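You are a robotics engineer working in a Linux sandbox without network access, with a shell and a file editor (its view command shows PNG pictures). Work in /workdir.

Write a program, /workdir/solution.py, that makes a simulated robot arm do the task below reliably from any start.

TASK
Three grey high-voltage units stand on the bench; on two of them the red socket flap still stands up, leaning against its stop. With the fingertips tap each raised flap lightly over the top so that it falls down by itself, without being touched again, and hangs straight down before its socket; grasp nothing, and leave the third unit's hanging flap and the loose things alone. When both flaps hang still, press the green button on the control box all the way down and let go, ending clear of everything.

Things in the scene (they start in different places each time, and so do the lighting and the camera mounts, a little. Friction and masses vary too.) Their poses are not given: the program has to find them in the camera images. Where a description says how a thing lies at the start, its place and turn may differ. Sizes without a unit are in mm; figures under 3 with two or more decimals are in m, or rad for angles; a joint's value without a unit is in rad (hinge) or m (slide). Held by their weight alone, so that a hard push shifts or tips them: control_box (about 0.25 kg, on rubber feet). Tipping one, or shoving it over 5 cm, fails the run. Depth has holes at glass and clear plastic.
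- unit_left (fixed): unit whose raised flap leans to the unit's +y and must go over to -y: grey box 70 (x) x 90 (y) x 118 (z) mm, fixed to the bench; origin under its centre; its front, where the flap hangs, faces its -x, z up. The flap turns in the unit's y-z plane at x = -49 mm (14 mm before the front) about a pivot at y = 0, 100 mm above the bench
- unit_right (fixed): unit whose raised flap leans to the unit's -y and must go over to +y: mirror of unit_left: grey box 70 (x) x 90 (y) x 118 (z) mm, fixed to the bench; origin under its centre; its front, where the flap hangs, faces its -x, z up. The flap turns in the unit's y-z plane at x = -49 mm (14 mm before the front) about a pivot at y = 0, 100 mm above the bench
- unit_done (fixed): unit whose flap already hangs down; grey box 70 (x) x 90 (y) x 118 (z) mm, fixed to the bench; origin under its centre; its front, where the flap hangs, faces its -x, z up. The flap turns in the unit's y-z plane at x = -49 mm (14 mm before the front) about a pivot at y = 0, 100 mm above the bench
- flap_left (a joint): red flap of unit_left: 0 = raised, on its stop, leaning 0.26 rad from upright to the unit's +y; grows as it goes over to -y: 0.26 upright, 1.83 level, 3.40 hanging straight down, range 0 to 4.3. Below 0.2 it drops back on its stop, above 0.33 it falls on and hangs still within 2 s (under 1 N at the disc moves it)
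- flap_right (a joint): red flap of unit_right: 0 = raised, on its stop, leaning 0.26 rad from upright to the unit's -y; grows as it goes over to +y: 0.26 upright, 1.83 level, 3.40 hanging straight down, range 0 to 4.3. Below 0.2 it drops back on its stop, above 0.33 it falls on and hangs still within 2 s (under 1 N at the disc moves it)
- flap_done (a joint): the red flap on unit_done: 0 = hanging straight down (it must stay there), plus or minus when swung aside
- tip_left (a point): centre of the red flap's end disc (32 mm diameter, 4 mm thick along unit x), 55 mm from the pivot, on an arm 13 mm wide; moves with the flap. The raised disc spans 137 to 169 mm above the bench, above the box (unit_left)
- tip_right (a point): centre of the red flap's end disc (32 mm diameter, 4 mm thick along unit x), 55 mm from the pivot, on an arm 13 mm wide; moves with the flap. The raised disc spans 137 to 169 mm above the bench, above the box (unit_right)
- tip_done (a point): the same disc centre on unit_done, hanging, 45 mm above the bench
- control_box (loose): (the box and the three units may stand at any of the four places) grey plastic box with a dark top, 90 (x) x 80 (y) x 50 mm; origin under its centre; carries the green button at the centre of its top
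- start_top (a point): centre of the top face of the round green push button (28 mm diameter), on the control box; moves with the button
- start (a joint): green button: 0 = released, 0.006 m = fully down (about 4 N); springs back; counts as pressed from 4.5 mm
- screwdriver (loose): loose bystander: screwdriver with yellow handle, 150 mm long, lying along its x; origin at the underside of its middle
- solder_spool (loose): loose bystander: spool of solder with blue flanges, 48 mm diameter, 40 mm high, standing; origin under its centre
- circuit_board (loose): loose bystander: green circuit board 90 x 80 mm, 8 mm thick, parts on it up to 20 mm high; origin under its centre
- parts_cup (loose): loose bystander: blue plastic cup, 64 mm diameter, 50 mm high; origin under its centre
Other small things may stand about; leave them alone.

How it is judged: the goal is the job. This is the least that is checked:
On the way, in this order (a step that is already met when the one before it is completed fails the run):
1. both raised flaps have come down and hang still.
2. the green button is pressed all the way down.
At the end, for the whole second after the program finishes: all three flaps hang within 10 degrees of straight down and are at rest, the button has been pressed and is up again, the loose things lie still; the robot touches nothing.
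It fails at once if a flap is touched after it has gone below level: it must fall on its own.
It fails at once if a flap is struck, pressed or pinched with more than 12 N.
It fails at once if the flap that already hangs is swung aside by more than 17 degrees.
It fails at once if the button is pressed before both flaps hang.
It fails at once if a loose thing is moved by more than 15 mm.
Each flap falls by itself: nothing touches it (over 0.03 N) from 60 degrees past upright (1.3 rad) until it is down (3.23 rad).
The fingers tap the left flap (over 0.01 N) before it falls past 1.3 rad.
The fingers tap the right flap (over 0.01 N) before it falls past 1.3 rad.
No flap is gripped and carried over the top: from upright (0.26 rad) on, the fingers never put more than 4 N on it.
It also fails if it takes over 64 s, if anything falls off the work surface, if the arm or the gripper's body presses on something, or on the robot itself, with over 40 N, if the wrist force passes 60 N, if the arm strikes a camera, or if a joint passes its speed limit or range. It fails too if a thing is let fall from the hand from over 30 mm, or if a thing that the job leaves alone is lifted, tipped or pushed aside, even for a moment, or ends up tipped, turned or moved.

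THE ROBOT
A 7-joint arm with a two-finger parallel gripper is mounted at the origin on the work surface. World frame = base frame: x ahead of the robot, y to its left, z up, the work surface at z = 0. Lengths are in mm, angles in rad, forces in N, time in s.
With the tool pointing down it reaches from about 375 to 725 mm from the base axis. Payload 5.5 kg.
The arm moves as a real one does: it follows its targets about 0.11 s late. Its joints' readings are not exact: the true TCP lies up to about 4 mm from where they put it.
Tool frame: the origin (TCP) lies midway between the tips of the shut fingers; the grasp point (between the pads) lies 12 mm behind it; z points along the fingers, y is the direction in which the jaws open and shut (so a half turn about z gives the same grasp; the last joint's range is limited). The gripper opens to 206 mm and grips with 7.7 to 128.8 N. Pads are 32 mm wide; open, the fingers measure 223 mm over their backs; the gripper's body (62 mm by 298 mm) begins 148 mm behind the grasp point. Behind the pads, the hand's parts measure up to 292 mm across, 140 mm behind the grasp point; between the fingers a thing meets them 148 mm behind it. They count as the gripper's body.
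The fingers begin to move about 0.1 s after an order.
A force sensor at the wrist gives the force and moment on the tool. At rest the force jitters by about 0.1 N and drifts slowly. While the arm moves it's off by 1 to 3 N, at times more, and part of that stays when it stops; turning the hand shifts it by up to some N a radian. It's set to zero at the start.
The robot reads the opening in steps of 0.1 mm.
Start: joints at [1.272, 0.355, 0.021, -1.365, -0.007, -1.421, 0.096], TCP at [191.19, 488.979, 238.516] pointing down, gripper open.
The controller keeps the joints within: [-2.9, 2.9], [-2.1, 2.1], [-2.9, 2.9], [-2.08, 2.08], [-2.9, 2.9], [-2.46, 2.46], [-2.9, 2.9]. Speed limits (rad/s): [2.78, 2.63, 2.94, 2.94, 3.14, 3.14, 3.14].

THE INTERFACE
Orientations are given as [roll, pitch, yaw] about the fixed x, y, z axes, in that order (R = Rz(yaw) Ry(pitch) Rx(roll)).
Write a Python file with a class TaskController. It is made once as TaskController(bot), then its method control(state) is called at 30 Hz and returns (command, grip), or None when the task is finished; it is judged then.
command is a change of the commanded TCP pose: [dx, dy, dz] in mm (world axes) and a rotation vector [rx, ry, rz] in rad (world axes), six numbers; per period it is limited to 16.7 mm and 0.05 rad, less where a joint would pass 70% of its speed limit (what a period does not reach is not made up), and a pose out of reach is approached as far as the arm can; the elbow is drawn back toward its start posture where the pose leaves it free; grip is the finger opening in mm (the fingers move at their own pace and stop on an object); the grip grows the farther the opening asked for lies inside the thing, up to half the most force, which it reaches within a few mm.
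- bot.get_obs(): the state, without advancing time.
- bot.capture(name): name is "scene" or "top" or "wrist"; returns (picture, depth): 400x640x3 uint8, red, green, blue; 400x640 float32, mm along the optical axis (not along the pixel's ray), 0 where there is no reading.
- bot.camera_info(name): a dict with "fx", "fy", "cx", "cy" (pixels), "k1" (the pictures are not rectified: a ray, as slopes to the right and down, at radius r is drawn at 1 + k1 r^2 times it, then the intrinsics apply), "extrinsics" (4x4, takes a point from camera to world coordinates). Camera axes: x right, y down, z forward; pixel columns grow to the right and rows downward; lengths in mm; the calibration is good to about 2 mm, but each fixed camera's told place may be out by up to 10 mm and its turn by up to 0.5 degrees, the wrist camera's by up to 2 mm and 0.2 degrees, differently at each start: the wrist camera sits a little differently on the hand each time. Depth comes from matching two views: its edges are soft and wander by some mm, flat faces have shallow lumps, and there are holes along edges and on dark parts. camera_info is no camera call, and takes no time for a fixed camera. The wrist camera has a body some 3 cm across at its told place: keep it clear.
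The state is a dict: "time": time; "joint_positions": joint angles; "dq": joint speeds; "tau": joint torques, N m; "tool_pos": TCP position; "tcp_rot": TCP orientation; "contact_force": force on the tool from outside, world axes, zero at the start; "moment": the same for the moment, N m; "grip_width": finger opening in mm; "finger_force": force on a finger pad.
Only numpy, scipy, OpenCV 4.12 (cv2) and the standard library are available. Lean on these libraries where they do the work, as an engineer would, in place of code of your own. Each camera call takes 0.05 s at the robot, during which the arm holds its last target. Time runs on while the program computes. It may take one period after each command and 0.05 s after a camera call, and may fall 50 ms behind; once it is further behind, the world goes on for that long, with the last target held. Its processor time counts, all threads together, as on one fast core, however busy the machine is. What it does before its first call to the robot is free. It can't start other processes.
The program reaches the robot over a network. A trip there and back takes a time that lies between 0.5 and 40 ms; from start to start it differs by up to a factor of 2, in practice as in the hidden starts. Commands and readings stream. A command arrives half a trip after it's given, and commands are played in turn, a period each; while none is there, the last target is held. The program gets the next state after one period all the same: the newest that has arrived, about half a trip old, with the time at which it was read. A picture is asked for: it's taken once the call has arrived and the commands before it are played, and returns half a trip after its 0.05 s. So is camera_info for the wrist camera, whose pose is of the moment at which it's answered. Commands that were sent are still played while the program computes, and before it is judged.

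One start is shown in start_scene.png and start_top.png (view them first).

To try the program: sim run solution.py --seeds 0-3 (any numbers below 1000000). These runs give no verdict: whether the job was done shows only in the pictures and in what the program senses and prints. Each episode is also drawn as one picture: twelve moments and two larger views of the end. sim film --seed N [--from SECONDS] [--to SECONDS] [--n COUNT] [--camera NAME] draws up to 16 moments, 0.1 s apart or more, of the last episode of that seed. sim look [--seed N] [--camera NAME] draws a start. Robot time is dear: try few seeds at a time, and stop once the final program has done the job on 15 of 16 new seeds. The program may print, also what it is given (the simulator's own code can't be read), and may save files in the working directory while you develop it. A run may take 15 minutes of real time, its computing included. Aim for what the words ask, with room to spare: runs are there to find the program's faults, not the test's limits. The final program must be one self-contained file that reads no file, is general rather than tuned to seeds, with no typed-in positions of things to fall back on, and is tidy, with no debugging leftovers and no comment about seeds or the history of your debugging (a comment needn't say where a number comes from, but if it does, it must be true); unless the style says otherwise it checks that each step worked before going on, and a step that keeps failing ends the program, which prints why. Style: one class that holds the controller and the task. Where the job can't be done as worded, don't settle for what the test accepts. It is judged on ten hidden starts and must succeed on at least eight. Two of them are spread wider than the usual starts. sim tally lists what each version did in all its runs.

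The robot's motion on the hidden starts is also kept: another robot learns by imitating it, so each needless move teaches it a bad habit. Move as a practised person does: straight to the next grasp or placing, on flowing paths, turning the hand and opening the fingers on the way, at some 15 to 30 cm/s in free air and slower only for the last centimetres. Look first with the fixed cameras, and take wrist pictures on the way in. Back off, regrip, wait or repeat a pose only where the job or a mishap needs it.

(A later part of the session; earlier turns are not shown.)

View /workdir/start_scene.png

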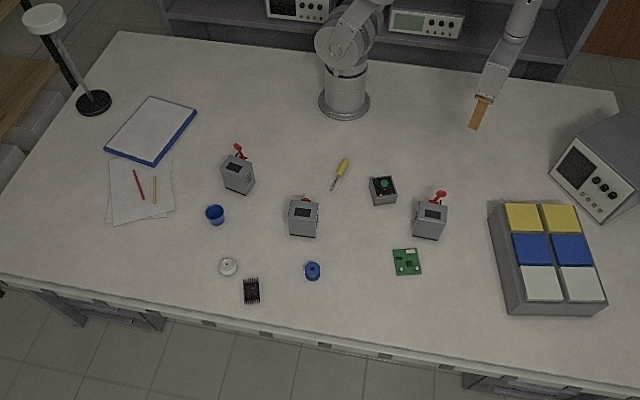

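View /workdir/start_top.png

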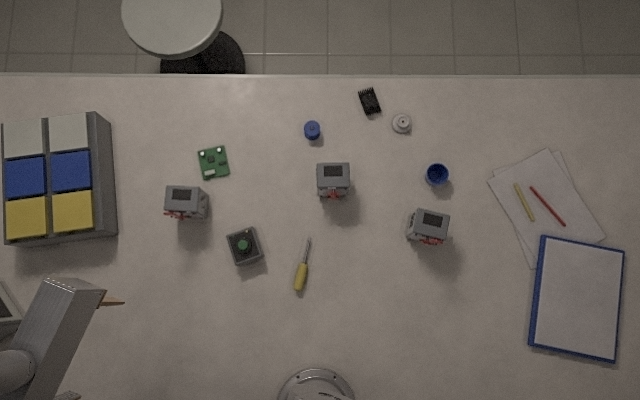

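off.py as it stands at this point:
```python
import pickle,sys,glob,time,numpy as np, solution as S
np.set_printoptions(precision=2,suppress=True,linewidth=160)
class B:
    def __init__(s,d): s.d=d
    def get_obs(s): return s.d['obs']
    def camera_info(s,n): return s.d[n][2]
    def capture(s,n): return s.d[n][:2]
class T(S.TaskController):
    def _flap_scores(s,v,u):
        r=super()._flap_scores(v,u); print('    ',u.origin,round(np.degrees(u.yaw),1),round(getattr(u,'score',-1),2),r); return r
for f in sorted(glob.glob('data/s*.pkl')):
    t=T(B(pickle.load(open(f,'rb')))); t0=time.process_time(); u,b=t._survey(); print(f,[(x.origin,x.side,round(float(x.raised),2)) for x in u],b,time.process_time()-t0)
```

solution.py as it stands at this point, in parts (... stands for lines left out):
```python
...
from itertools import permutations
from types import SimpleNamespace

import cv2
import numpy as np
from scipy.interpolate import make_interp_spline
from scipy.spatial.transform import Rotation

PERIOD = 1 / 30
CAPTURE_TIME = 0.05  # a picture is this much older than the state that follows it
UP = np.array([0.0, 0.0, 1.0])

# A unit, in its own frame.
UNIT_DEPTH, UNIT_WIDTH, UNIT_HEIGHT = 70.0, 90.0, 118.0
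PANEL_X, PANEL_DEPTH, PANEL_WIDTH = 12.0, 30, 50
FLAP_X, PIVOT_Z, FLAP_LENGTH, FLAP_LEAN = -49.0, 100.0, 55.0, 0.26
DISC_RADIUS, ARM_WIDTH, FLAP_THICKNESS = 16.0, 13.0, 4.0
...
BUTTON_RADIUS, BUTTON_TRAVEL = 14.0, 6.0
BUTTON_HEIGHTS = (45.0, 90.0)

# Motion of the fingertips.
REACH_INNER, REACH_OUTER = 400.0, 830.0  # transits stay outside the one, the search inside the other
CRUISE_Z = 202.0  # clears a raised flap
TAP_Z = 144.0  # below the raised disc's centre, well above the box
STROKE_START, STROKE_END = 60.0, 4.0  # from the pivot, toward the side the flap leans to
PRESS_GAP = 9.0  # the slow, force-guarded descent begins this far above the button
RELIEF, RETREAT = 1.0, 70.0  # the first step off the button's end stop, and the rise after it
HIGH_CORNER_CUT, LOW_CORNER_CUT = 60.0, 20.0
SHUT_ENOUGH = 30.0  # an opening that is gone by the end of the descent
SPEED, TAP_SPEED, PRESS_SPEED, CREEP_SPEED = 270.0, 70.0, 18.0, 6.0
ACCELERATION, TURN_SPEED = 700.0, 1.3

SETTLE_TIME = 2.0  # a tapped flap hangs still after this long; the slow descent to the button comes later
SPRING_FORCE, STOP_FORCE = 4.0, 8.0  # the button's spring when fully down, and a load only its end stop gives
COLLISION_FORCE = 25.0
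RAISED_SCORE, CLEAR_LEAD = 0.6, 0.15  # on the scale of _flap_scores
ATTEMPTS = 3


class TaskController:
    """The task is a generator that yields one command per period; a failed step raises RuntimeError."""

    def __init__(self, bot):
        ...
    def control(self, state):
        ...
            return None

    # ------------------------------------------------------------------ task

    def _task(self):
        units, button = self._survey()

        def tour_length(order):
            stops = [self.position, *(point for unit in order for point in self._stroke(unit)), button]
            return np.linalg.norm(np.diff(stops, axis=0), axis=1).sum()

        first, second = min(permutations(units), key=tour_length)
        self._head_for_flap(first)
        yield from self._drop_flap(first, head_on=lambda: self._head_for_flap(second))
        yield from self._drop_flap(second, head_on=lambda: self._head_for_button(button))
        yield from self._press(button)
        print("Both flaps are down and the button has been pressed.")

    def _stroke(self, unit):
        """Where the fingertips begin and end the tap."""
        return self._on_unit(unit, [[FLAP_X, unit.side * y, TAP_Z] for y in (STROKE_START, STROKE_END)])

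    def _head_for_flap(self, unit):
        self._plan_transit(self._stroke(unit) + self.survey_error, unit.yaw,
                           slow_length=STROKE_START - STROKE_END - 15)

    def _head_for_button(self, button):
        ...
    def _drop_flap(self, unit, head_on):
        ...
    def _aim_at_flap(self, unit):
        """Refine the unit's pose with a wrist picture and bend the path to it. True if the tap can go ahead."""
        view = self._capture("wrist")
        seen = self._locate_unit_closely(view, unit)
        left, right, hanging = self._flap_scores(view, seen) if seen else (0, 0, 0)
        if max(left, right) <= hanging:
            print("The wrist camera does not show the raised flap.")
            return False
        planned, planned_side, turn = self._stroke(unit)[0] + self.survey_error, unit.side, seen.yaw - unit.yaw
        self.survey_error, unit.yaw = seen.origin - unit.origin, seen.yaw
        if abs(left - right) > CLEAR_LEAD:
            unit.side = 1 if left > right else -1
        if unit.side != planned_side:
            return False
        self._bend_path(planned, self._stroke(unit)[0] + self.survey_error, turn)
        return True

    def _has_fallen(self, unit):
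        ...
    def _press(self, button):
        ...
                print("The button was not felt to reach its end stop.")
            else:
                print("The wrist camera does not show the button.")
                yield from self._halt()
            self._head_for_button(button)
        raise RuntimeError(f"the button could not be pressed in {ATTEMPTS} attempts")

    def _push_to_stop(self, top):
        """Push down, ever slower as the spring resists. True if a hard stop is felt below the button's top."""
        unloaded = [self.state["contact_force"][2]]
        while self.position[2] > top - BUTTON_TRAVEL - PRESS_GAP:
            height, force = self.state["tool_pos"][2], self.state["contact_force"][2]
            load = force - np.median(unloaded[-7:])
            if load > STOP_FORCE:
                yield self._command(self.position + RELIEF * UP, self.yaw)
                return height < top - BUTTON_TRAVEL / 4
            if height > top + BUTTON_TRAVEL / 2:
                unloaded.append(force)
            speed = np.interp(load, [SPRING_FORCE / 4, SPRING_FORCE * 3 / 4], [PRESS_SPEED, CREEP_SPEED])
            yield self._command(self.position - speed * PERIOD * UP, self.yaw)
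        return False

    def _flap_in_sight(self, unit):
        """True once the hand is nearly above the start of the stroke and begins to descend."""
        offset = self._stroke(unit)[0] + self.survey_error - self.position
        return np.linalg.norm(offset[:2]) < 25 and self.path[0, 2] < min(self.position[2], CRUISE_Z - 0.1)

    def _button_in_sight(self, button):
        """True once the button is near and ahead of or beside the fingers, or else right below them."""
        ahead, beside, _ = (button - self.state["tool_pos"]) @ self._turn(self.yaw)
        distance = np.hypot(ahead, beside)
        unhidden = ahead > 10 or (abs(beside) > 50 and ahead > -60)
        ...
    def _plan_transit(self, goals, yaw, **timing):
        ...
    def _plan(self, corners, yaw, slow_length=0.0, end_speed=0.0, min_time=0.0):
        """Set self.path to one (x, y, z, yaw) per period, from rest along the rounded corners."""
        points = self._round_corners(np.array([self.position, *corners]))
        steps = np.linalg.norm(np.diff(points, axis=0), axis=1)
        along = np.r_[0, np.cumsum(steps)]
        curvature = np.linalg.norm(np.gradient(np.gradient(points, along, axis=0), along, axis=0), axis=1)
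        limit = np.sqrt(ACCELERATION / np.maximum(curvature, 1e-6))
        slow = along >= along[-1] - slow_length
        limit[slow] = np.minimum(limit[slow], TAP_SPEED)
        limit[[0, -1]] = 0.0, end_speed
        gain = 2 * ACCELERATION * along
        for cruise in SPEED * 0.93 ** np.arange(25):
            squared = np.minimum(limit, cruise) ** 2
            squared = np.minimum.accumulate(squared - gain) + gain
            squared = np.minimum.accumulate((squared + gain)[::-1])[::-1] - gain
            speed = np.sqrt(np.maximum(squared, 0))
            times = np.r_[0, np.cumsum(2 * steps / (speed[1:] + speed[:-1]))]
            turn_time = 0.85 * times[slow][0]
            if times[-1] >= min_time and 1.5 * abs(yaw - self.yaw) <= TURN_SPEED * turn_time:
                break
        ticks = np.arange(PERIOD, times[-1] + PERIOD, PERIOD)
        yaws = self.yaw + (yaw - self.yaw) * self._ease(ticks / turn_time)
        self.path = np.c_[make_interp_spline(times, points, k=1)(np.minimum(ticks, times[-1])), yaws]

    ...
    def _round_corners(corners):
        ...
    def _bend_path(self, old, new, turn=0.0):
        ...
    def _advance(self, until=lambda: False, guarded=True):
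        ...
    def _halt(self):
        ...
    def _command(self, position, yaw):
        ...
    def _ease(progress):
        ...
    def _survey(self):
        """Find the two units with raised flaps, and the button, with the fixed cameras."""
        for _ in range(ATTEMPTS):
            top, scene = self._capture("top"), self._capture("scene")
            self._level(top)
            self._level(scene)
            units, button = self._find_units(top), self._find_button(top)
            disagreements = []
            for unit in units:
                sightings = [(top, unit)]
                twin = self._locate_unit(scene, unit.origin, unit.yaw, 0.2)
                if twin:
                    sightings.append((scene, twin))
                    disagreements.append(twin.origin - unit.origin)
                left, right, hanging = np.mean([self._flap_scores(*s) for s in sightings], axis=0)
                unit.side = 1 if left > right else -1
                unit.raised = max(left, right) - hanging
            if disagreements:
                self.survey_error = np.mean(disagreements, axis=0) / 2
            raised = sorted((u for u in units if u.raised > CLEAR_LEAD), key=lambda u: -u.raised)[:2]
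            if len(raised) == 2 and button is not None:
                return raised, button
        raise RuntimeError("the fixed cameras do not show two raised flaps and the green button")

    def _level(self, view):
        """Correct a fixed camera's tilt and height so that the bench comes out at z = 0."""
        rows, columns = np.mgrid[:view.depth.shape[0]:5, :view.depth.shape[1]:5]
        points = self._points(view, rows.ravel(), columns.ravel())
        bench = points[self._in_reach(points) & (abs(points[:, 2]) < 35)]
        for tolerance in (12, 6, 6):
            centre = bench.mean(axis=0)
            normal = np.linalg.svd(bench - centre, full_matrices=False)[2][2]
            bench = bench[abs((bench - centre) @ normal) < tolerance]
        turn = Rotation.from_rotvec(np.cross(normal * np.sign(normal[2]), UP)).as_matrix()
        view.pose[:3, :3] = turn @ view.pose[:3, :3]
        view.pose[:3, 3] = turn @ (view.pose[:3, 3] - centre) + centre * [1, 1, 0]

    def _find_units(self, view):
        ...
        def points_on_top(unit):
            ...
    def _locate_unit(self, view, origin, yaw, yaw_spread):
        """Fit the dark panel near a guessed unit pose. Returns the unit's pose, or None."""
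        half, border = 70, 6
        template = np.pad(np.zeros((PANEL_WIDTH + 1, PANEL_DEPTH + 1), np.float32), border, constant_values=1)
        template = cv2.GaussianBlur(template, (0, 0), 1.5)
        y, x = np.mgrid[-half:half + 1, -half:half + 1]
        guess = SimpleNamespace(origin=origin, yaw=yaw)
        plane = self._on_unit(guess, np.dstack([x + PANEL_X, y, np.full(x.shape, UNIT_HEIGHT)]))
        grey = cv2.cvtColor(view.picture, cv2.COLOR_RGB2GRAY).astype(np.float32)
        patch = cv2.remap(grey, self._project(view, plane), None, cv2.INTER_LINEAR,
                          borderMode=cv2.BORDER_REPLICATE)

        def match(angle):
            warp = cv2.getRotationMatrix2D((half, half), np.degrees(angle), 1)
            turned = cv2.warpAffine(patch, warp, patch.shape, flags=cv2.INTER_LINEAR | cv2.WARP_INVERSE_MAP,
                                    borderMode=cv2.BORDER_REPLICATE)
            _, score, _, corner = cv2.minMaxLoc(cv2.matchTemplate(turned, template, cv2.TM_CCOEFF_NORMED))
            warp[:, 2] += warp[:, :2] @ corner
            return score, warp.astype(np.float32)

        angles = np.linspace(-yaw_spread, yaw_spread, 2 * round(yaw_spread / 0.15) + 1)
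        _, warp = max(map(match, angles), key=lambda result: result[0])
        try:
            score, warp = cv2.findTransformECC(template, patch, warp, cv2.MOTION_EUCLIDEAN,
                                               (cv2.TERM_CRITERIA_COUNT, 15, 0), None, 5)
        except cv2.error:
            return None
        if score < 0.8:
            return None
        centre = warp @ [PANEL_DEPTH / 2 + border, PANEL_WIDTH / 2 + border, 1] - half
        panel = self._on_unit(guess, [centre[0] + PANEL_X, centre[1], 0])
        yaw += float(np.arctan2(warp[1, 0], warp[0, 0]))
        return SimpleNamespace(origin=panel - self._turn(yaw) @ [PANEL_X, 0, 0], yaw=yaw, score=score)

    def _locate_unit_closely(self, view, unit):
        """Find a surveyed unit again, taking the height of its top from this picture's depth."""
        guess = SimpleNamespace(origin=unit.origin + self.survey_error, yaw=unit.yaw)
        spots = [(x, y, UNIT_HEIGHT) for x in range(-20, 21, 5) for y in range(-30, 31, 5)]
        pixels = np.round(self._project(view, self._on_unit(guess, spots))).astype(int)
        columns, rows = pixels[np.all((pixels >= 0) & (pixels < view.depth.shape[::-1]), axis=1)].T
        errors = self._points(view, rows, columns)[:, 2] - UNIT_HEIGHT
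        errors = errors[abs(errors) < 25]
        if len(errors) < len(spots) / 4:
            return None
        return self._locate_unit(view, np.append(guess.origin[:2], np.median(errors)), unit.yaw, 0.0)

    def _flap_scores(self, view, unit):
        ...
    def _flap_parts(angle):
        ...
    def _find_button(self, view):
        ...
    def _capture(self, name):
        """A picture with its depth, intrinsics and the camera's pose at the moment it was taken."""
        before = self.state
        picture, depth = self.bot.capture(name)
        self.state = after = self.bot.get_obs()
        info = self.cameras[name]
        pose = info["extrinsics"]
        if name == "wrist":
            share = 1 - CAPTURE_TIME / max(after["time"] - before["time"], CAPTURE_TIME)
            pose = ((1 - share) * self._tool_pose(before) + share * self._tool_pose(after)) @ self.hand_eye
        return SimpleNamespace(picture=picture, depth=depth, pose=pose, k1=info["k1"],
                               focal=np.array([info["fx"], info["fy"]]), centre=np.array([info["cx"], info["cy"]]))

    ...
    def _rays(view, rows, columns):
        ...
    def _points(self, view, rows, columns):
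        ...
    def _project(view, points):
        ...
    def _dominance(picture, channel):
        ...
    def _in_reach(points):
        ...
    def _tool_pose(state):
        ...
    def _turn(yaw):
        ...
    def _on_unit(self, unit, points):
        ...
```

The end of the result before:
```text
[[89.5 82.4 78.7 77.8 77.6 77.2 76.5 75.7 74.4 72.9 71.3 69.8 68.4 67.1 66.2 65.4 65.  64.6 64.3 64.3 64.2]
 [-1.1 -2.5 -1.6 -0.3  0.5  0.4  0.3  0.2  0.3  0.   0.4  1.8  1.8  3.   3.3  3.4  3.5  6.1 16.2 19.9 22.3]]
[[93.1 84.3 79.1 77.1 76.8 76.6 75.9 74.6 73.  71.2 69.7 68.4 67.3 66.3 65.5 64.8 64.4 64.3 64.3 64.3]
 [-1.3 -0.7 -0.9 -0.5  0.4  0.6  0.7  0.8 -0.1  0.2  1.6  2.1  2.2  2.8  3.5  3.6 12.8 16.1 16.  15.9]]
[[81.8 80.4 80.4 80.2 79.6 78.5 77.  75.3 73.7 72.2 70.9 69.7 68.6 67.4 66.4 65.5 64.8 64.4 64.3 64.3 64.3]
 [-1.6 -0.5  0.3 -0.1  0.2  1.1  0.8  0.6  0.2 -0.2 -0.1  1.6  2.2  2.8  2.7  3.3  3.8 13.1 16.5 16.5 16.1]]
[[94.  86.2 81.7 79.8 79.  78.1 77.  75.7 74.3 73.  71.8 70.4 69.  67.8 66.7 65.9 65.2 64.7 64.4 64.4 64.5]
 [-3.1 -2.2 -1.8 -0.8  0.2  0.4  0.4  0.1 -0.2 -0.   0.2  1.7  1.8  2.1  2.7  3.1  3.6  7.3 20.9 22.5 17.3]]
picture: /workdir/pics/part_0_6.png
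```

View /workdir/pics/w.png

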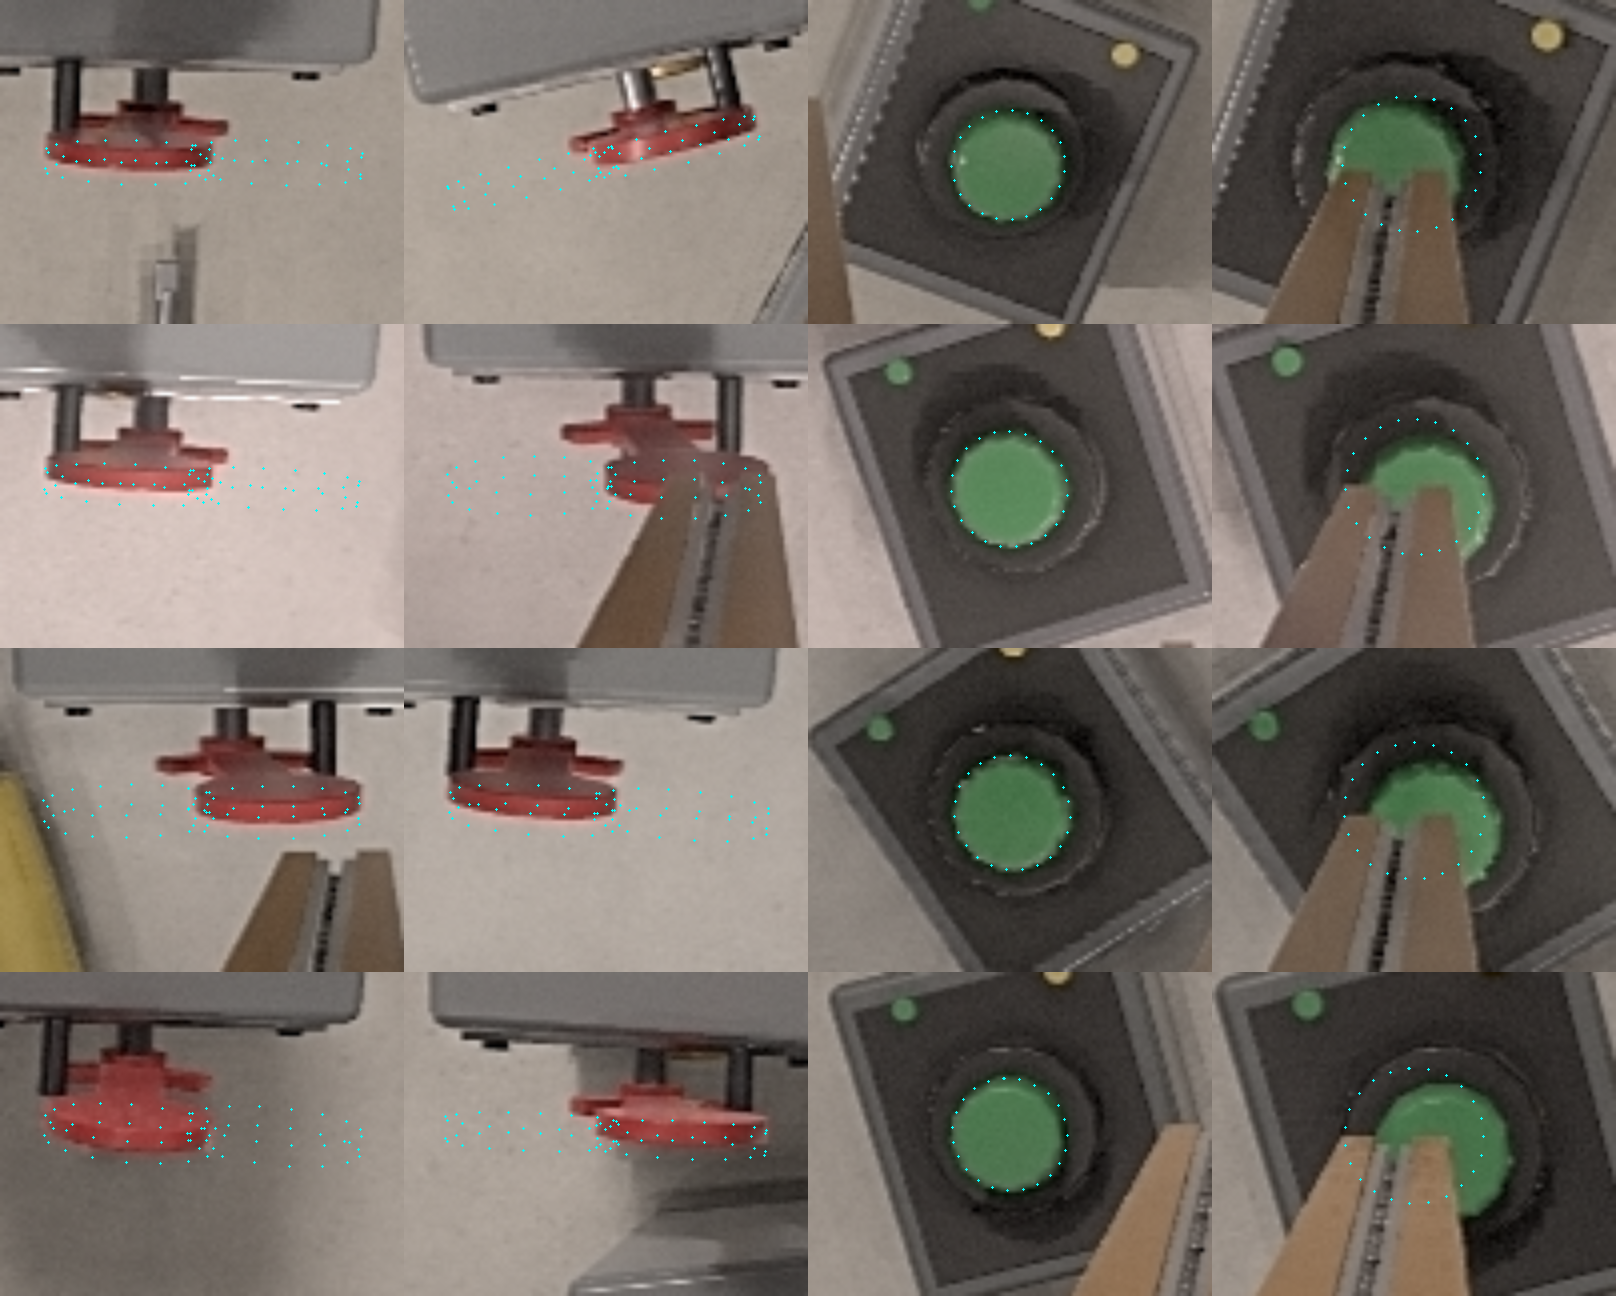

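```bash
cd /workdir; cat > an3.py <<'E'
import pickle,sys,numpy as np, solution as S
from scipy.interpolate import make_interp_spline as M
np.set_printoptions(precision=1,suppress=True,linewidth=250)
t=S.TaskController.__new__(S.TaskController)
for f in sys.argv[1:]:
    log,views,cams,o=pickle.load(open(f'data/r_{f}.pkl','rb'))
    he=np.linalg.inv(t._tool_pose(o))@cams['wrist']['extrinsics']
    W=[x for x in views if x[0]=='wrist']; _,v,b,a=W[2]; ref=t._find_button(W[3][1])
    T,i=np.unique([l[0]['time'] for l in log],return_index=True); sp=M(T,np.array([t._tool_pose(log[k][0]) for k in i]),k=1)
    print(f,'gap %.4f'%(a['time']-b['time']),b['time'])
    for d in (-.02,-.01,0,.01,.02):
        v.pose=sp(b['time']+d)@he; print('  ',d,t._find_button(v)-ref)
E
python3 an3.py 318375 298402 333985 293123;  sim film --seed 7 --from 3.6 --to 5.1 --n 16 --camera wrist
```

View /workdir/pics/part_0_6.png

```text
318375 gap 0.0666 7.9167
   -0.02 [ 2.6  6.9 -0.6]
   -0.01 [ 1.7  4.2 -0.6]
   0 [ 0.7  1.6 -0.6]
   0.01 [-0.  -0.8 -0.7]
   0.02 [-0.8 -3.2 -0.7]
298402 gap 0.0667 8.725
   -0.02 [-5.  -4.2 -0. ]
   -0.01 [-2.9 -2.6 -0. ]
   0 [-0.8 -0.9 -0. ]
   0.01 [ 1.4  0.7 -0.1]
   0.02 [ 3.5  2.3 -0.2]
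333985 gap 0.0666 8.8167
   -0.02 [ 0.5 -6.   0.2]
   -0.01 [ 1.4 -3.4  0.2]
   0 [ 2.3 -0.9  0.2]
   0.01 [3.2 1.5 0.1]
   0.02 [4.1 3.9 0. ]
293123 gap 0.0666 8.4167
   -0.02 [ 6.5 -2.8  0.1]
   -0.01 [ 5.7 -0.3  0.1]
   0 [4.8 2.2 0.1]
   0.01 [4.1 4.5 0. ]
   0.02 [ 3.3  6.8 -0.1]
picture: /workdir/pics/part_1_7.png
```

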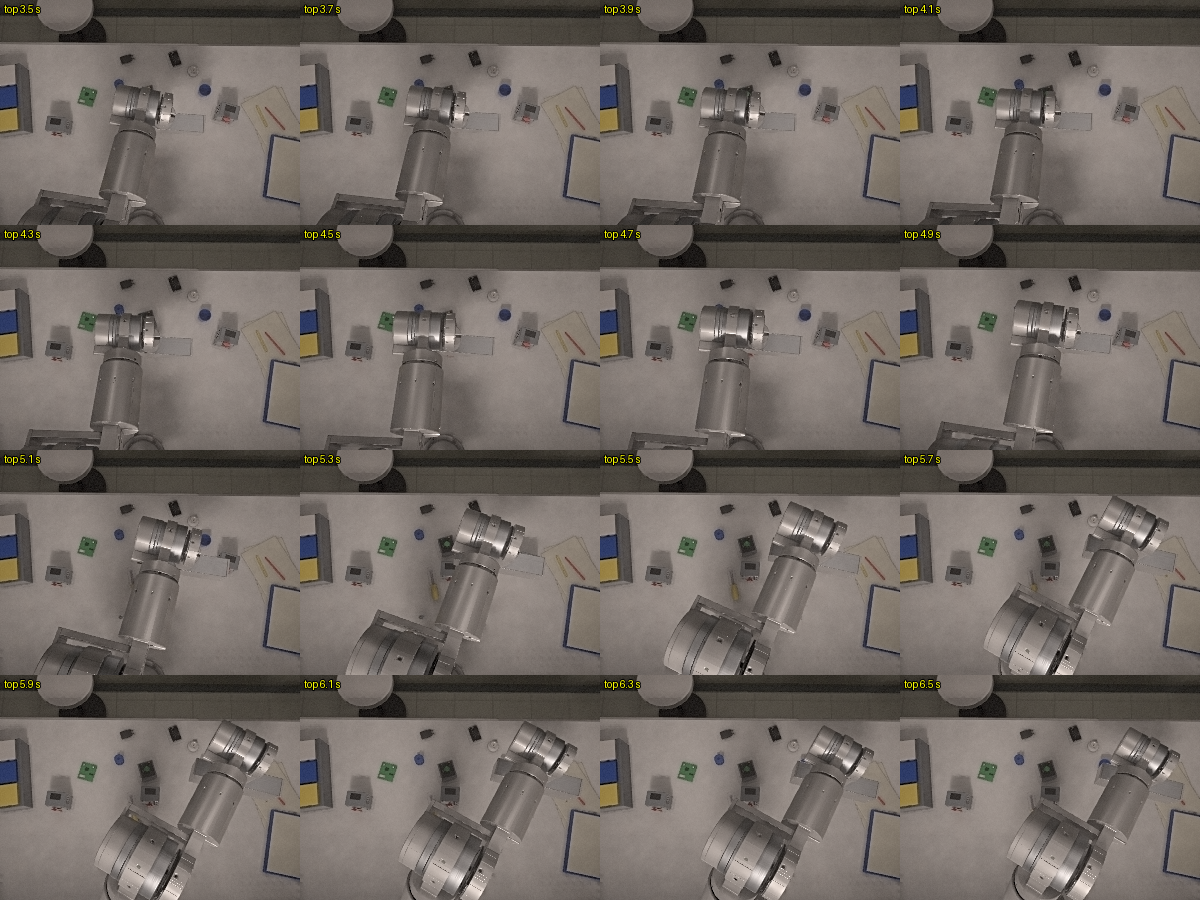

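View /workdir/pics/part_1_7.png

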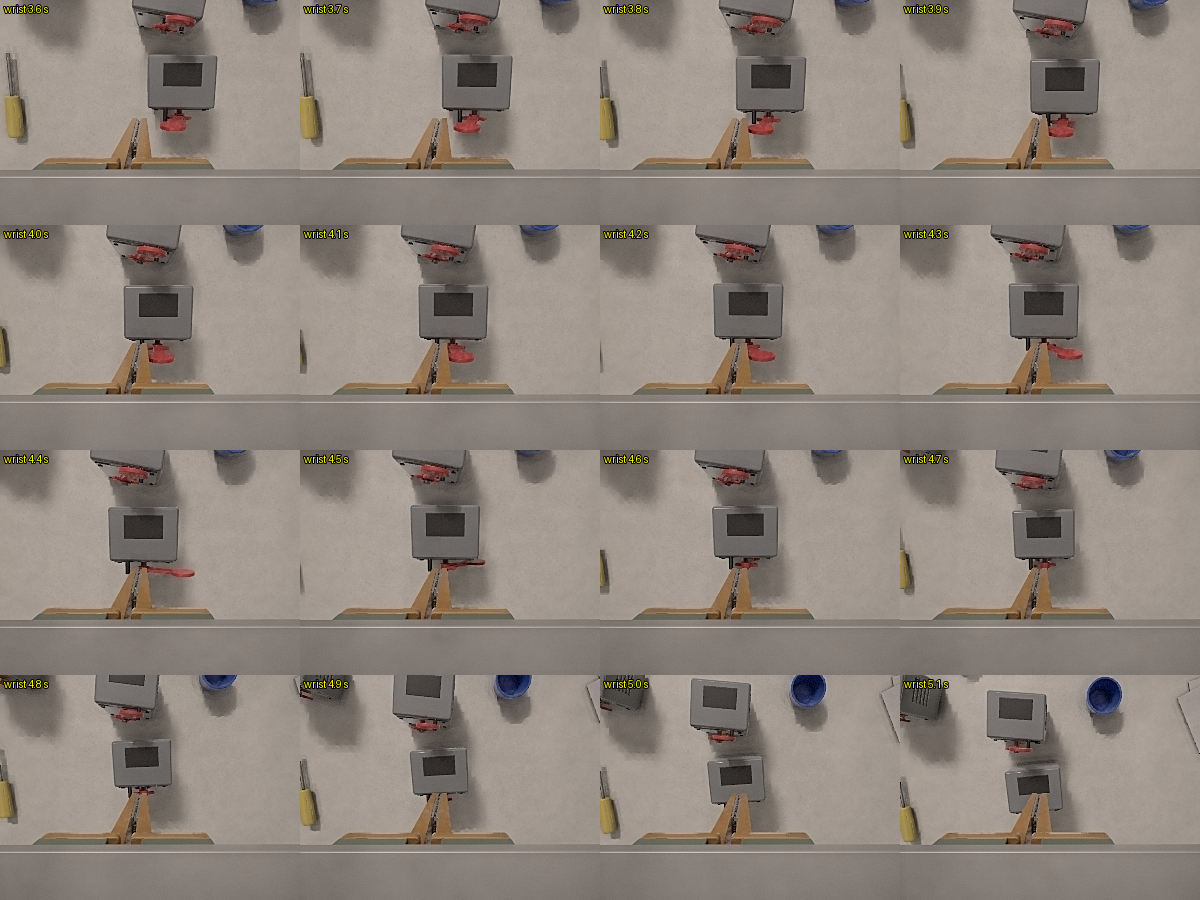

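```bash
cd /workdir; head -8 ed2.py > ed3.py; cat >> ed3.py <<'E'
rep("CAPTURE_TIME = 0.05  # a picture is this much older","PICTURE_AGE = 0.065  # a picture is about this much older")
s=s.replace("CAPTURE_TIME","PICTURE_AGE")
span("        left, right, hanging = self._flap_scores(view, seen) if seen","        planned, planned_side",'''        if not seen:
            print("The wrist camera does not show the unit.")
            return False
        left, right, _ = self._flap_scores(view, seen)
''')
span("    def _push_to_stop","    def _flap_in_sight",'''    def _push_to_stop(self, top):
        """Push down, ever slower as the button resists. True if its spring and then its end stop are felt."""
        unloaded, felt = [self.state["contact_force"][2]], []
        while self.position[2] > top - BUTTON_TRAVEL - PRESS_GAP:
            height, force = self.state["tool_pos"][2], self.state["contact_force"][2]
            load = force - np.median(unloaded[-7:])
            if load > STOP_FORCE:
                yield self._command(self.position + RELIEF * UP, self.yaw)
                spring = [earlier for z, earlier in felt if 1 < z - height < BUTTON_TRAVEL - 1]
                return bool(spring) and np.median(spring) > SPRING_FORCE / 4
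            felt.append((height, load))
            if height > top + BUTTON_TRAVEL / 2:
                unloaded.append(force)
                speed = PRESS_SPEED
            else:
                speed = np.interp(load, [SPRING_FORCE / 4, SPRING_FORCE * 3 / 4], [PRESS_SPEED, CREEP_SPEED])
            yield self._command(self.position - speed * PERIOD * UP, self.yaw)
        return False

''')
rep("270.0, 70.0, 18.0, 6.0","270.0, 70.0, 18.0, 5.0")
span("        def tour_length","        self._head_for_flap(first)",'''        def cost(order):
            stops = [self.position, *(point for unit in order for point in self._stroke(unit)), button]
            return self._crowding(*order), np.linalg.norm(np.diff(stops, axis=0), axis=1).sum()

        first, second = min(permutations(units), key=cost)
        first.run_up = max(RUN_UP - self._crowding(first, second), SHORTEST_RUN_UP)
''')
rep("for y in (STROKE_START, STROKE_END)])\n",'''for y in (unit.run_up, STROKE_END)])

    def _crowding(self, unit, other):
        """By how much a unit's stroke comes too close to the other unit's raised disc."""
        disc = self._on_unit(other, [FLAP_X, other.side * FLAP_LENGTH * np.sin(FLAP_LEAN), TAP_Z])
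        return max(DISC_BERTH - np.linalg.norm(np.linspace(*self._stroke(unit)) - disc, axis=1).min(), 0.0)
''')
rep("STROKE_START - STROKE_END - 15","unit.run_up - STROKE_END - LOW_CORNER_CUT / 2")
rep("STROKE_START, STROKE_END = 60.0, 4.0  # from the pivot, toward the side the flap leans to\n","RUN_UP, SHORTEST_RUN_UP, STROKE_END = 60.0, 50.0, 4.0  # from the pivot, toward the side the flap leans to\nDISC_BERTH = 44.0  # kept from the centre of the other raised disc\n")
rep("                unit.side = 1 if left > right else -1\n                unit.raised","                unit.side, unit.run_up = (1 if left > right else -1), RUN_UP\n                unit.raised")
rep("steps = np.linalg.norm(np.diff(points, axis=0), axis=1)\n","steps = np.linalg.norm(np.diff(points, axis=0), axis=1) + 1e-6\n")
rep(", yaw=yaw, score=score)",", yaw=yaw)")
open('solution.py','w').write(s)
E
python3 ed3.py; cat solution.py tail.txt > dev.py
cat dev.py - > fault.py <<'E'
_B2=TaskController
class TaskController(_B2):
    n=0;m=0
    def _aim_at_flap(s,u):
        s.n+=1
        if s.n==1: return False
        r=super()._aim_at_flap(u)
        if s.n==2: s._bend_path(np.zeros(3),s._turn(u.yaw)@[-35.,0,0])
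        return r
    def _push_to_stop(s,top):
        s.m+=1
        return (yield from super()._push_to_stop(top+(20 if s.m==1 else 0)))
E
cat solution.py - > reach.py <<'E'
np.set_printoptions(precision=2,suppress=True)
_B=TaskController
class TaskController(_B):
    def _task(s):
        for p in ([400,250,202],[400,0,202],[370,0,202],[340,0,202],[500,0,202],[720,0,202],[750,0,202],[780,0,202],[600,0,202]):
            s._plan([np.array(p,float)],0.); yield from s._advance(); yield from s._halt(); print(p,s.state['tool_pos'],s.state['tcp_rot'],s.state['joint_positions'])
E
sim run fault.py --seeds 1; sim run reach.py --seeds 1
```

```text
seed 1: ran (20.96 s, 0.18 s of it while the program computed)
  peaks (forces smoothed over 0.04 s; joint_speed as a share of its limit): {'wrist_N': 12.96, 'joint_speed': 0.25}
  printed:
    /workdir/data/r_295033.pkl
     cap top 0.01->0.07 [191.02 488.61 238.1 ] grip 205.547
     cap scene 0.07->0.12 [191.02 488.61 238.1 ] grip 205.547
    [(array([643.98, 153.88,   0.  ]), 4.7, 1, 0.66), (array([ 523.03, -304.66,    0.  ]), 2.1, -1, 0.62)] [476.41 393.5   69.84]
     cap wrist 4.55->4.61 [ 478.94 -363.31  199.43] grip 0.428
         [ 528.16 -314.75   -1.75] 2.1 [0.28 0.8  0.29]
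         bend [-1.53 -2.13 -1.75] -0.001 [ 481.36 -376.49  142.25]
         bend [-34.98  -1.27   0.  ] 0.0 [-34.98  -1.27   0.  ]
     cap scene 6.44->6.50 [ 450.99 -304.65  198.74] grip 0.428
         [ 535.09 -321.1    -2.09] 2.3 [0.27 0.89 0.16]
    The flap was not seen to fall.
     cap wrist 7.50->7.56 [ 473.69 -345.84  203.88] grip 0.428
         [ 527.05 -312.55   -1.55] 1.9 [0.26 0.79 0.31]
         bend [-1.28  2.34  0.2 ] -0.003 [ 480.08 -374.15  142.45]
     cap scene 9.39->9.45 [ 483.61 -300.55  198.88] grip 0.428
         [ 534.29 -321.83   -3.48] 2.4 [0.16 0.18 0.18]
     cap wrist 11.25->11.31 [586.64 173.82 203.24] grip 0.428
         [647.81 137.92  -1.75] 4.2 [0.77 0.22 0.24]
         bend [ 0.31 -7.6  -0.2 ] -0.009 [594.57 194.19 142.25]
     cap scene 13.14->13.20 [591.44 153.75 198.12] grip 0.428
         [656.12 136.99  -0.75] 6.0 [0.31 0.28 0.31]
     cap wrist 13.90->13.96 [502.53 324.35 203.68] grip 0.428
         bend [3.92 1.11 2.63] 0.0 [484.16 378.63  70.72]
         stop at t=15.06 [485.83 380.3   79.08] below top 11.6 since tap 2.52
    The button was not felt to reach its end stop.
     cap wrist 16.23->16.28 [484.62 382.01 200.76] grip 0.428
         bend [-2.1   2.46 -1.13] 0.0 [482.06 381.1   69.59]
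         stop at t=18.35 [482.24 381.49  64.43] below top 5.2 since tap 5.81
    Both flaps are down and the button has been pressed.
     cap wrist 19.48->19.54 [481.7  381.41 135.14] grip 0.428
         static button [479.78 378.02  70.51]
     cap top 19.54->19.60 [481.88 381.57 135.44] grip 0.428
seed 1 drawn, picture: /workdir/pics/film_14_1.png
1 run
seed 1: ran (13.78 s)
  peaks (forces smoothed over 0.04 s; joint_speed as a share of its limit): {'wrist_N': 4.44, 'joint_speed': 0.76}
  printed:
    [400, 250, 202] [399.56 250.27 200.3 ] [3.14 0.   0.  ] [ 0.84  0.34 -0.25 -1.53  0.08 -1.29  0.58]
    [400, 0, 202] [400.08   0.82 202.41] [-3.14 -0.    0.  ] [ 0.38  0.19 -0.31 -1.71  0.06 -1.25  0.06]
    [370, 0, 202] [369.92   1.24 202.82] [-3.14 -0.    0.  ] [ 0.38  0.11 -0.27 -1.8   0.03 -1.24  0.1 ]
    [340, 0, 202] [339.63   1.74 202.61] [-3.14 -0.    0.  ] [ 0.4   0.04 -0.26 -1.87  0.01 -1.24  0.14]
    [500, 0, 202] [500.82   1.45 202.27] [-3.14 -0.    0.  ] [ 0.19  0.36 -0.13 -1.48  0.05 -1.31  0.05]
    [720, 0, 202] [720.54   0.51 201.08] [3.14 0.   0.  ] [ 0.01  0.85  0.19 -0.6  -0.15 -1.7   0.12]
    [750, 0, 202] [748.65   1.34 202.44] [3.14 0.   0.  ] [ 0.    0.97  0.35 -0.32 -0.3  -1.87  0.12]
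    [780, 0, 202] [763.43  -0.96 198.28] [-3.14  0.01 -0.  ] [-0.16  0.97  1.04 -0.39 -0.87 -1.96  0.21]
    [600, 0, 202] [583.29  -0.96 198.4 ] [-3.14  0.01 -0.  ] [-0.21  0.43  0.44 -1.37 -0.18 -1.39  0.23]
seed 1 drawn, picture: /workdir/pics/film_15_1.png
1 run
```

```bash
cd /workdir; sed -i 's/abs(errors) < 25/abs(errors) < 40/; s/abs(points\[:, 2\]) < 35/abs(points[:, 2]) < 45/; s/if score < 0.8:/if score < PANEL_SCORE:/; s/^RAISED_SCORE, /PANEL_SCORE = 0.72  # least correlation with the panel template\nRAISED_SCORE, /' solution.py; OPENBLAS_NUM_THREADS=1 python3 off.py | grep -c . ; sed -n 1,265p solution.py; sim run solution.py --seeds 100-105
```

```text
56
"""Tap two raised socket flaps over the top, let them settle, then press the green button.

The fixed cameras find the units and the button; one wrist picture on the way in refines each.
A unit is located by the dark panel on its top. Lengths in mm, angles in rad, forces in N.
"""
from itertools import permutations
from types import SimpleNamespace

import cv2
import numpy as np
from scipy.interpolate import make_interp_spline
from scipy.spatial.transform import Rotation

PERIOD = 1 / 30
PICTURE_AGE = 0.065  # a picture is about this much older than the state that follows it
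UP = np.array([0.0, 0.0, 1.0])

# A unit, in its own frame.
UNIT_DEPTH, UNIT_WIDTH, UNIT_HEIGHT = 70.0, 90.0, 118.0
PANEL_X, PANEL_DEPTH, PANEL_WIDTH = 12.0, 30, 50
FLAP_X, PIVOT_Z, FLAP_LENGTH, FLAP_LEAN = -49.0, 100.0, 55.0, 0.26
DISC_RADIUS, ARM_WIDTH, FLAP_THICKNESS = 16.0, 13.0, 4.0

# The button.
BUTTON_RADIUS, BUTTON_TRAVEL = 14.0, 6.0
BUTTON_HEIGHTS = (45.0, 90.0)

# Motion of the fingertips.
REACH_INNER, REACH_OUTER = 400.0, 830.0  # transits stay outside the one, the search inside the other
CRUISE_Z = 202.0  # clears a raised flap
TAP_Z = 144.0  # below the raised disc's centre, well above the box
RUN_UP, SHORTEST_RUN_UP, STROKE_END = 60.0, 50.0, 4.0  # from the pivot, toward the side the flap leans to
DISC_BERTH = 44.0  # kept from the centre of the other raised disc
PRESS_GAP = 9.0  # the slow, force-guarded descent begins this far above the button
RELIEF, RETREAT = 1.0, 70.0  # the first step off the button's end stop, and the rise after it
HIGH_CORNER_CUT, LOW_CORNER_CUT = 60.0, 20.0
SHUT_ENOUGH = 30.0  # an opening that is gone by the end of the descent
SPEED, TAP_SPEED, PRESS_SPEED, CREEP_SPEED = 270.0, 70.0, 18.0, 5.0
ACCELERATION, TURN_SPEED = 700.0, 1.3

SETTLE_TIME = 2.0  # a tapped flap hangs still after this long; the slow descent to the button comes later
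SPRING_FORCE, STOP_FORCE = 4.0, 8.0  # the button's spring when fully down, and a load only its end stop gives
COLLISION_FORCE = 25.0
PANEL_SCORE = 0.72  # least correlation with the panel template
RAISED_SCORE, CLEAR_LEAD = 0.6, 0.15  # on the scale of _flap_scores
ATTEMPTS = 3


class TaskController:
    """The task is a generator that yields one command per period; a failed step raises RuntimeError."""

    def __init__(self, bot):
        cv2.setNumThreads(1)
        self.bot = bot
        self.state = bot.get_obs()
        self.cameras = {name: bot.camera_info(name) for name in ("top", "scene", "wrist")}
        self.hand_eye = np.linalg.inv(self._tool_pose(self.state)) @ self.cameras["wrist"]["extrinsics"]
        self.position = np.array(self.state["tool_pos"], float)  # as commanded
        self.yaw = float(self.state["tcp_rot"][2])  # as commanded
        self.last_step = np.zeros(3)
        self.path = np.empty((0, 4))
        self.survey_error = np.zeros(3)  # the latest correction to the places the top camera gave
        self.last_tap_time = 0.0
        self.commands = self._task()

    def control(self, state):
        self.state = state
        try:
            return next(self.commands, None)
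        except RuntimeError as reason:
            print(f"Stopped: {reason}")
            return None

    # ------------------------------------------------------------------ task

    def _task(self):
        units, button = self._survey()

        def cost(order):
            stops = [self.position, *(point for unit in order for point in self._stroke(unit)), button]
            return self._crowding(*order), np.linalg.norm(np.diff(stops, axis=0), axis=1).sum()

        first, second = min(permutations(units), key=cost)
        first.run_up = max(RUN_UP - self._crowding(first, second), SHORTEST_RUN_UP)
        self._head_for_flap(first)
        yield from self._drop_flap(first, head_on=lambda: self._head_for_flap(second))
        yield from self._drop_flap(second, head_on=lambda: self._head_for_button(button))
        yield from self._press(button)
        print("Both flaps are down and the button has been pressed.")

    def _stroke(self, unit):
        """Where the fingertips begin and end the tap."""
        return self._on_unit(unit, [[FLAP_X, unit.side * y, TAP_Z] for y in (unit.run_up, STROKE_END)])

    def _crowding(self, unit, other):
        """By how much a unit's stroke comes too close to the other unit's raised disc."""
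        disc = self._on_unit(other, [FLAP_X, other.side * FLAP_LENGTH * np.sin(FLAP_LEAN), TAP_Z])
        return max(DISC_BERTH - np.linalg.norm(np.linspace(*self._stroke(unit)) - disc, axis=1).min(), 0.0)

    def _head_for_flap(self, unit):
        self._plan_transit(self._stroke(unit) + self.survey_error, unit.yaw,
                           slow_length=unit.run_up - STROKE_END - LOW_CORNER_CUT / 2)

    def _head_for_button(self, button):
        self._plan_transit([button + self.survey_error + PRESS_GAP * UP], self.yaw, end_speed=PRESS_SPEED,
                           min_time=self.last_tap_time + SETTLE_TIME - self.state["time"])

    def _drop_flap(self, unit, head_on):
        """Tap the flap the hand is heading for, and see that it has fallen while the hand moves on."""
        for _ in range(ATTEMPTS):
            yield from self._advance(until=lambda: self._flap_in_sight(unit))
            if self._aim_at_flap(unit) and self.state["grip_width"] < SHUT_ENOUGH:
                yield from self._advance()
                self.last_tap_time = self.state["time"]
                head_on()
                yield from self._advance(until=lambda: self.position[2] > CRUISE_Z - 3)
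                if self._has_fallen(unit):
                    return
                print("The flap was not seen to fall.")
            yield from self._halt()
            self._head_for_flap(unit)
        raise RuntimeError(f"a flap could not be tapped over in {ATTEMPTS} attempts")

    def _aim_at_flap(self, unit):
        """Refine the unit's pose with a wrist picture and bend the path to it. True if the tap can go ahead."""
        view = self._capture("wrist")
        seen = self._locate_unit_closely(view, unit)
        if not seen:
            print("The wrist camera does not show the unit.")
            return False
        left, right, _ = self._flap_scores(view, seen)
        planned, planned_side, turn = self._stroke(unit)[0] + self.survey_error, unit.side, seen.yaw - unit.yaw
        self.survey_error, unit.yaw = seen.origin - unit.origin, seen.yaw
        if abs(left - right) > CLEAR_LEAD:
            unit.side = 1 if left > right else -1
        if unit.side != planned_side:
            return False
        self._bend_path(planned, self._stroke(unit)[0] + self.survey_error, turn)
        return True

    def _has_fallen(self, unit):
        """True if a camera sees the unit and no flap on its stop, the only place but hanging where one can rest."""
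        for name in ("scene", "wrist"):
            view = self._capture(name)
            seen = self._locate_unit_closely(view, unit)
            if seen:
                return self._flap_scores(view, seen)[0 if unit.side > 0 else 1] < RAISED_SCORE
        return False

    def _press(self, button):
        """Press the button the hand is heading for against its end stop, then rise clear."""
        for _ in range(ATTEMPTS):
            planned = button + self.survey_error
            yield from self._advance(until=lambda: self._button_in_sight(planned))
            seen = self._find_button(self._capture("wrist"))
            if seen is not None and np.linalg.norm(seen - planned) < 3 * BUTTON_RADIUS:
                self.survey_error = seen - button
                self._bend_path(planned, seen)
                yield from self._advance()
                pressed = yield from self._push_to_stop(seen[2])
                self._plan([self.position + RETREAT * UP], self.yaw)
                yield from self._advance(guarded=False)
                if pressed:
                    return
                print("The button was not felt to reach its end stop.")
            else:
                print("The wrist camera does not show the button.")
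                yield from self._halt()
            self._head_for_button(button)
        raise RuntimeError(f"the button could not be pressed in {ATTEMPTS} attempts")

    def _push_to_stop(self, top):
        """Push down, ever slower as the button resists. True if its spring and then its end stop are felt."""
        unloaded, felt = [self.state["contact_force"][2]], []
        while self.position[2] > top - BUTTON_TRAVEL - PRESS_GAP:
            height, force = self.state["tool_pos"][2], self.state["contact_force"][2]
            load = force - np.median(unloaded[-7:])
            if load > STOP_FORCE:
                yield self._command(self.position + RELIEF * UP, self.yaw)
                spring = [earlier for z, earlier in felt if 1 < z - height < BUTTON_TRAVEL - 1]
                return bool(spring) and np.median(spring) > SPRING_FORCE / 4
            felt.append((height, load))
            if height > top + BUTTON_TRAVEL / 2:
                unloaded.append(force)
                speed = PRESS_SPEED
            else:
                speed = np.interp(load, [SPRING_FORCE / 4, SPRING_FORCE * 3 / 4], [PRESS_SPEED, CREEP_SPEED])
            yield self._command(self.position - speed * PERIOD * UP, self.yaw)
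        return False

    def _flap_in_sight(self, unit):
        """True once the hand is nearly above the start of the stroke and begins to descend."""
        offset = self._stroke(unit)[0] + self.survey_error - self.position
        return np.linalg.norm(offset[:2]) < 25 and self.path[0, 2] < min(self.position[2], CRUISE_Z - 0.1)

    def _button_in_sight(self, button):
        """True once the button is near and ahead of or beside the fingers, or else right below them."""
        ahead, beside, _ = (button - self.state["tool_pos"]) @ self._turn(self.yaw)
        distance = np.hypot(ahead, beside)
        unhidden = ahead > 10 or (abs(beside) > 50 and ahead > -60)
        return self.position[2] >= self.path[0, 2] and (distance < 6 or (distance < 75 and unhidden))

    # ---------------------------------------------------------------- motion

    def _plan_transit(self, goals, yaw, **timing):
        """Plan up to cruising height, across, and down through the goals."""
        start, end = (np.append(point[:2], CRUISE_Z) for point in (self.position, goals[0]))
        corners = [start] if self.position[2] < CRUISE_Z - 5 else []
        chord = np.linspace(start, end, 21)[:, :2]
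        radii = np.linalg.norm(chord, axis=1)
        if radii.min() < min(REACH_INNER, radii[0], radii[-1]) - 5:
            corners.append(np.append(chord[radii.argmin()] * (REACH_INNER + 20) / radii.min(), CRUISE_Z))
        bearing = np.arctan2(end[1], end[0])
        yaw = bearing + (yaw - bearing + np.pi) % (2 * np.pi) - np.pi
        self._plan([*corners, end, *goals], yaw, **timing)

    def _plan(self, corners, yaw, slow_length=0.0, end_speed=0.0, min_time=0.0):
        """Set self.path to one (x, y, z, yaw) per period, from rest along the rounded corners."""
        points = self._round_corners(np.array([self.position, *corners]))
        steps = np.linalg.norm(np.diff(points, axis=0), axis=1) + 1e-6
        along = np.r_[0, np.cumsum(steps)]
        curvature = np.linalg.norm(np.gradient(np.gradient(points, along, axis=0), along, axis=0), axis=1)
        limit = np.sqrt(ACCELERATION / np.maximum(curvature, 1e-6))
        slow = along >= along[-1] - slow_length
        limit[slow] = np.minimum(limit[slow], TAP_SPEED)
        limit[[0, -1]] = 0.0, end_speed
        gain = 2 * ACCELERATION * along
        for cruise in SPEED * 0.93 ** np.arange(25):
            squared = np.minimum(limit, cruise) ** 2
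            squared = np.minimum.accumulate(squared - gain) + gain
            squared = np.minimum.accumulate((squared + gain)[::-1])[::-1] - gain
            speed = np.sqrt(np.maximum(squared, 0))
            times = np.r_[0, np.cumsum(2 * steps / (speed[1:] + speed[:-1]))]
            turn_time = 0.85 * times[slow][0]
            if times[-1] >= min_time and 1.5 * abs(yaw - self.yaw) <= TURN_SPEED * turn_time:
                break
        ticks = np.arange(PERIOD, times[-1] + PERIOD, PERIOD)
        yaws = self.yaw + (yaw - self.yaw) * self._ease(ticks / turn_time)
        self.path = np.c_[make_interp_spline(times, points, k=1)(np.minimum(ticks, times[-1])), yaws]

    @staticmethod
    def _round_corners(corners):
        """Points about 1 mm apart along a polyline whose corners are replaced by parabolic arcs."""
        pieces, t = [corners[:1]], np.linspace(0, 1, 200)[:, None]
        for index in range(1, len(corners) - 1):
            corner, legs = corners[index], corners[[index - 1, index + 1]] - corners[index]
            cut = HIGH_CORNER_CUT if corner[2] >= CRUISE_Z else LOW_CORNER_CUT
            shares = np.minimum(cut / (np.linalg.norm(legs, axis=1) + 1e-9), 0.5)
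            pieces.append(corner + (1 - t) ** 2 * shares[0] * legs[0] + t ** 2 * shares[1] * legs[1])
        points = np.vstack([*pieces, corners[-1:]])
        along = np.r_[0, np.cumsum(np.linalg.norm(np.diff(points, axis=0), axis=1) + 1e-9)]
        return make_interp_spline(along, points, k=1)(np.linspace(0, along[-1], int(along[-1]) + 3))

    def _bend_path(self, old, new, turn=0.0):
        """Over the rest of the descent, move the path from one aim point to another and turn it about that."""
        moved = np.c_[(self.path[:, :3] - old) @ self._turn(turn).T + new, self.path[:, 3] + turn]
        descent = np.count_nonzero(self.path[:, 2] > self.path[-1, 2] + 5)
        self.path += (moved - self.path) * self._ease(np.arange(1, len(moved) + 1) / max(descent, 1))[:, None]

    def _advance(self, until=lambda: False, guarded=True):
        """Follow the planned path to its end, or until a condition holds."""
        while len(self.path) and not until():
            if guarded and np.linalg.norm(self.state["contact_force"]) > COLLISION_FORCE:
                raise RuntimeError("the hand has run into something")
            target, self.path = self.path[0], self.path[1:]
seed 100: ran (11.65 s, 0.12 s of it while the program computed)
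  peaks (forces smoothed over 0.04 s; joint_speed as a share of its limit): {'wrist_N': 21.67, 'joint_speed': 0.38}
  printed:
    Both flaps are down and the button has been pressed.
seed 101: ran (13.93 s, 0.14 s of it while the program computed)
  peaks (forces smoothed over 0.04 s; joint_speed as a share of its limit): {'wrist_N': 19.0, 'joint_speed': 0.26}
  printed:
    Both flaps are down and the button has been pressed.
seed 102: ran (13.42 s, 0.12 s of it while the program computed)
  peaks (forces smoothed over 0.04 s; joint_speed as a share of its limit): {'wrist_N': 25.36, 'joint_speed': 0.22}
  printed:
    Both flaps are down and the button has been pressed.
seed 103: ran (11.43 s, 0.12 s of it while the program computed)
  peaks (forces smoothed over 0.04 s; joint_speed as a share of its limit): {'wrist_N': 19.7, 'joint_speed': 0.25}
  printed:
    Both flaps are down and the button has been pressed.
seed 104: ran (11.69 s, 0.1 s of it while the program computed)
  peaks (forces smoothed over 0.04 s; joint_speed as a share of its limit): {'wrist_N': 18.06, 'joint_speed': 0.26}
  printed:
    Both flaps are down and the button has been pressed.
seed 105: ran (11.24 s, 0.11 s of it while the program computed)
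  peaks (forces smoothed over 0.04 s; joint_speed as a share of its limit): {'wrist_N': 22.75, 'joint_speed': 0.27}
  printed:
    Both flaps are down and the button has been pressed.
seed 100 drawn, picture: /workdir/pics/film_21_100.png
seed 101 drawn, picture: /workdir/pics/film_21_101.png
seed 102 drawn, picture: /workdir/pics/film_21_102.png
seed 103 drawn, picture: /workdir/pics/film_21_103.png
seed 104 drawn, picture: /workdir/pics/film_21_104.png
seed 105 drawn, picture: /workdir/pics/film_21_105.png
6 run
```

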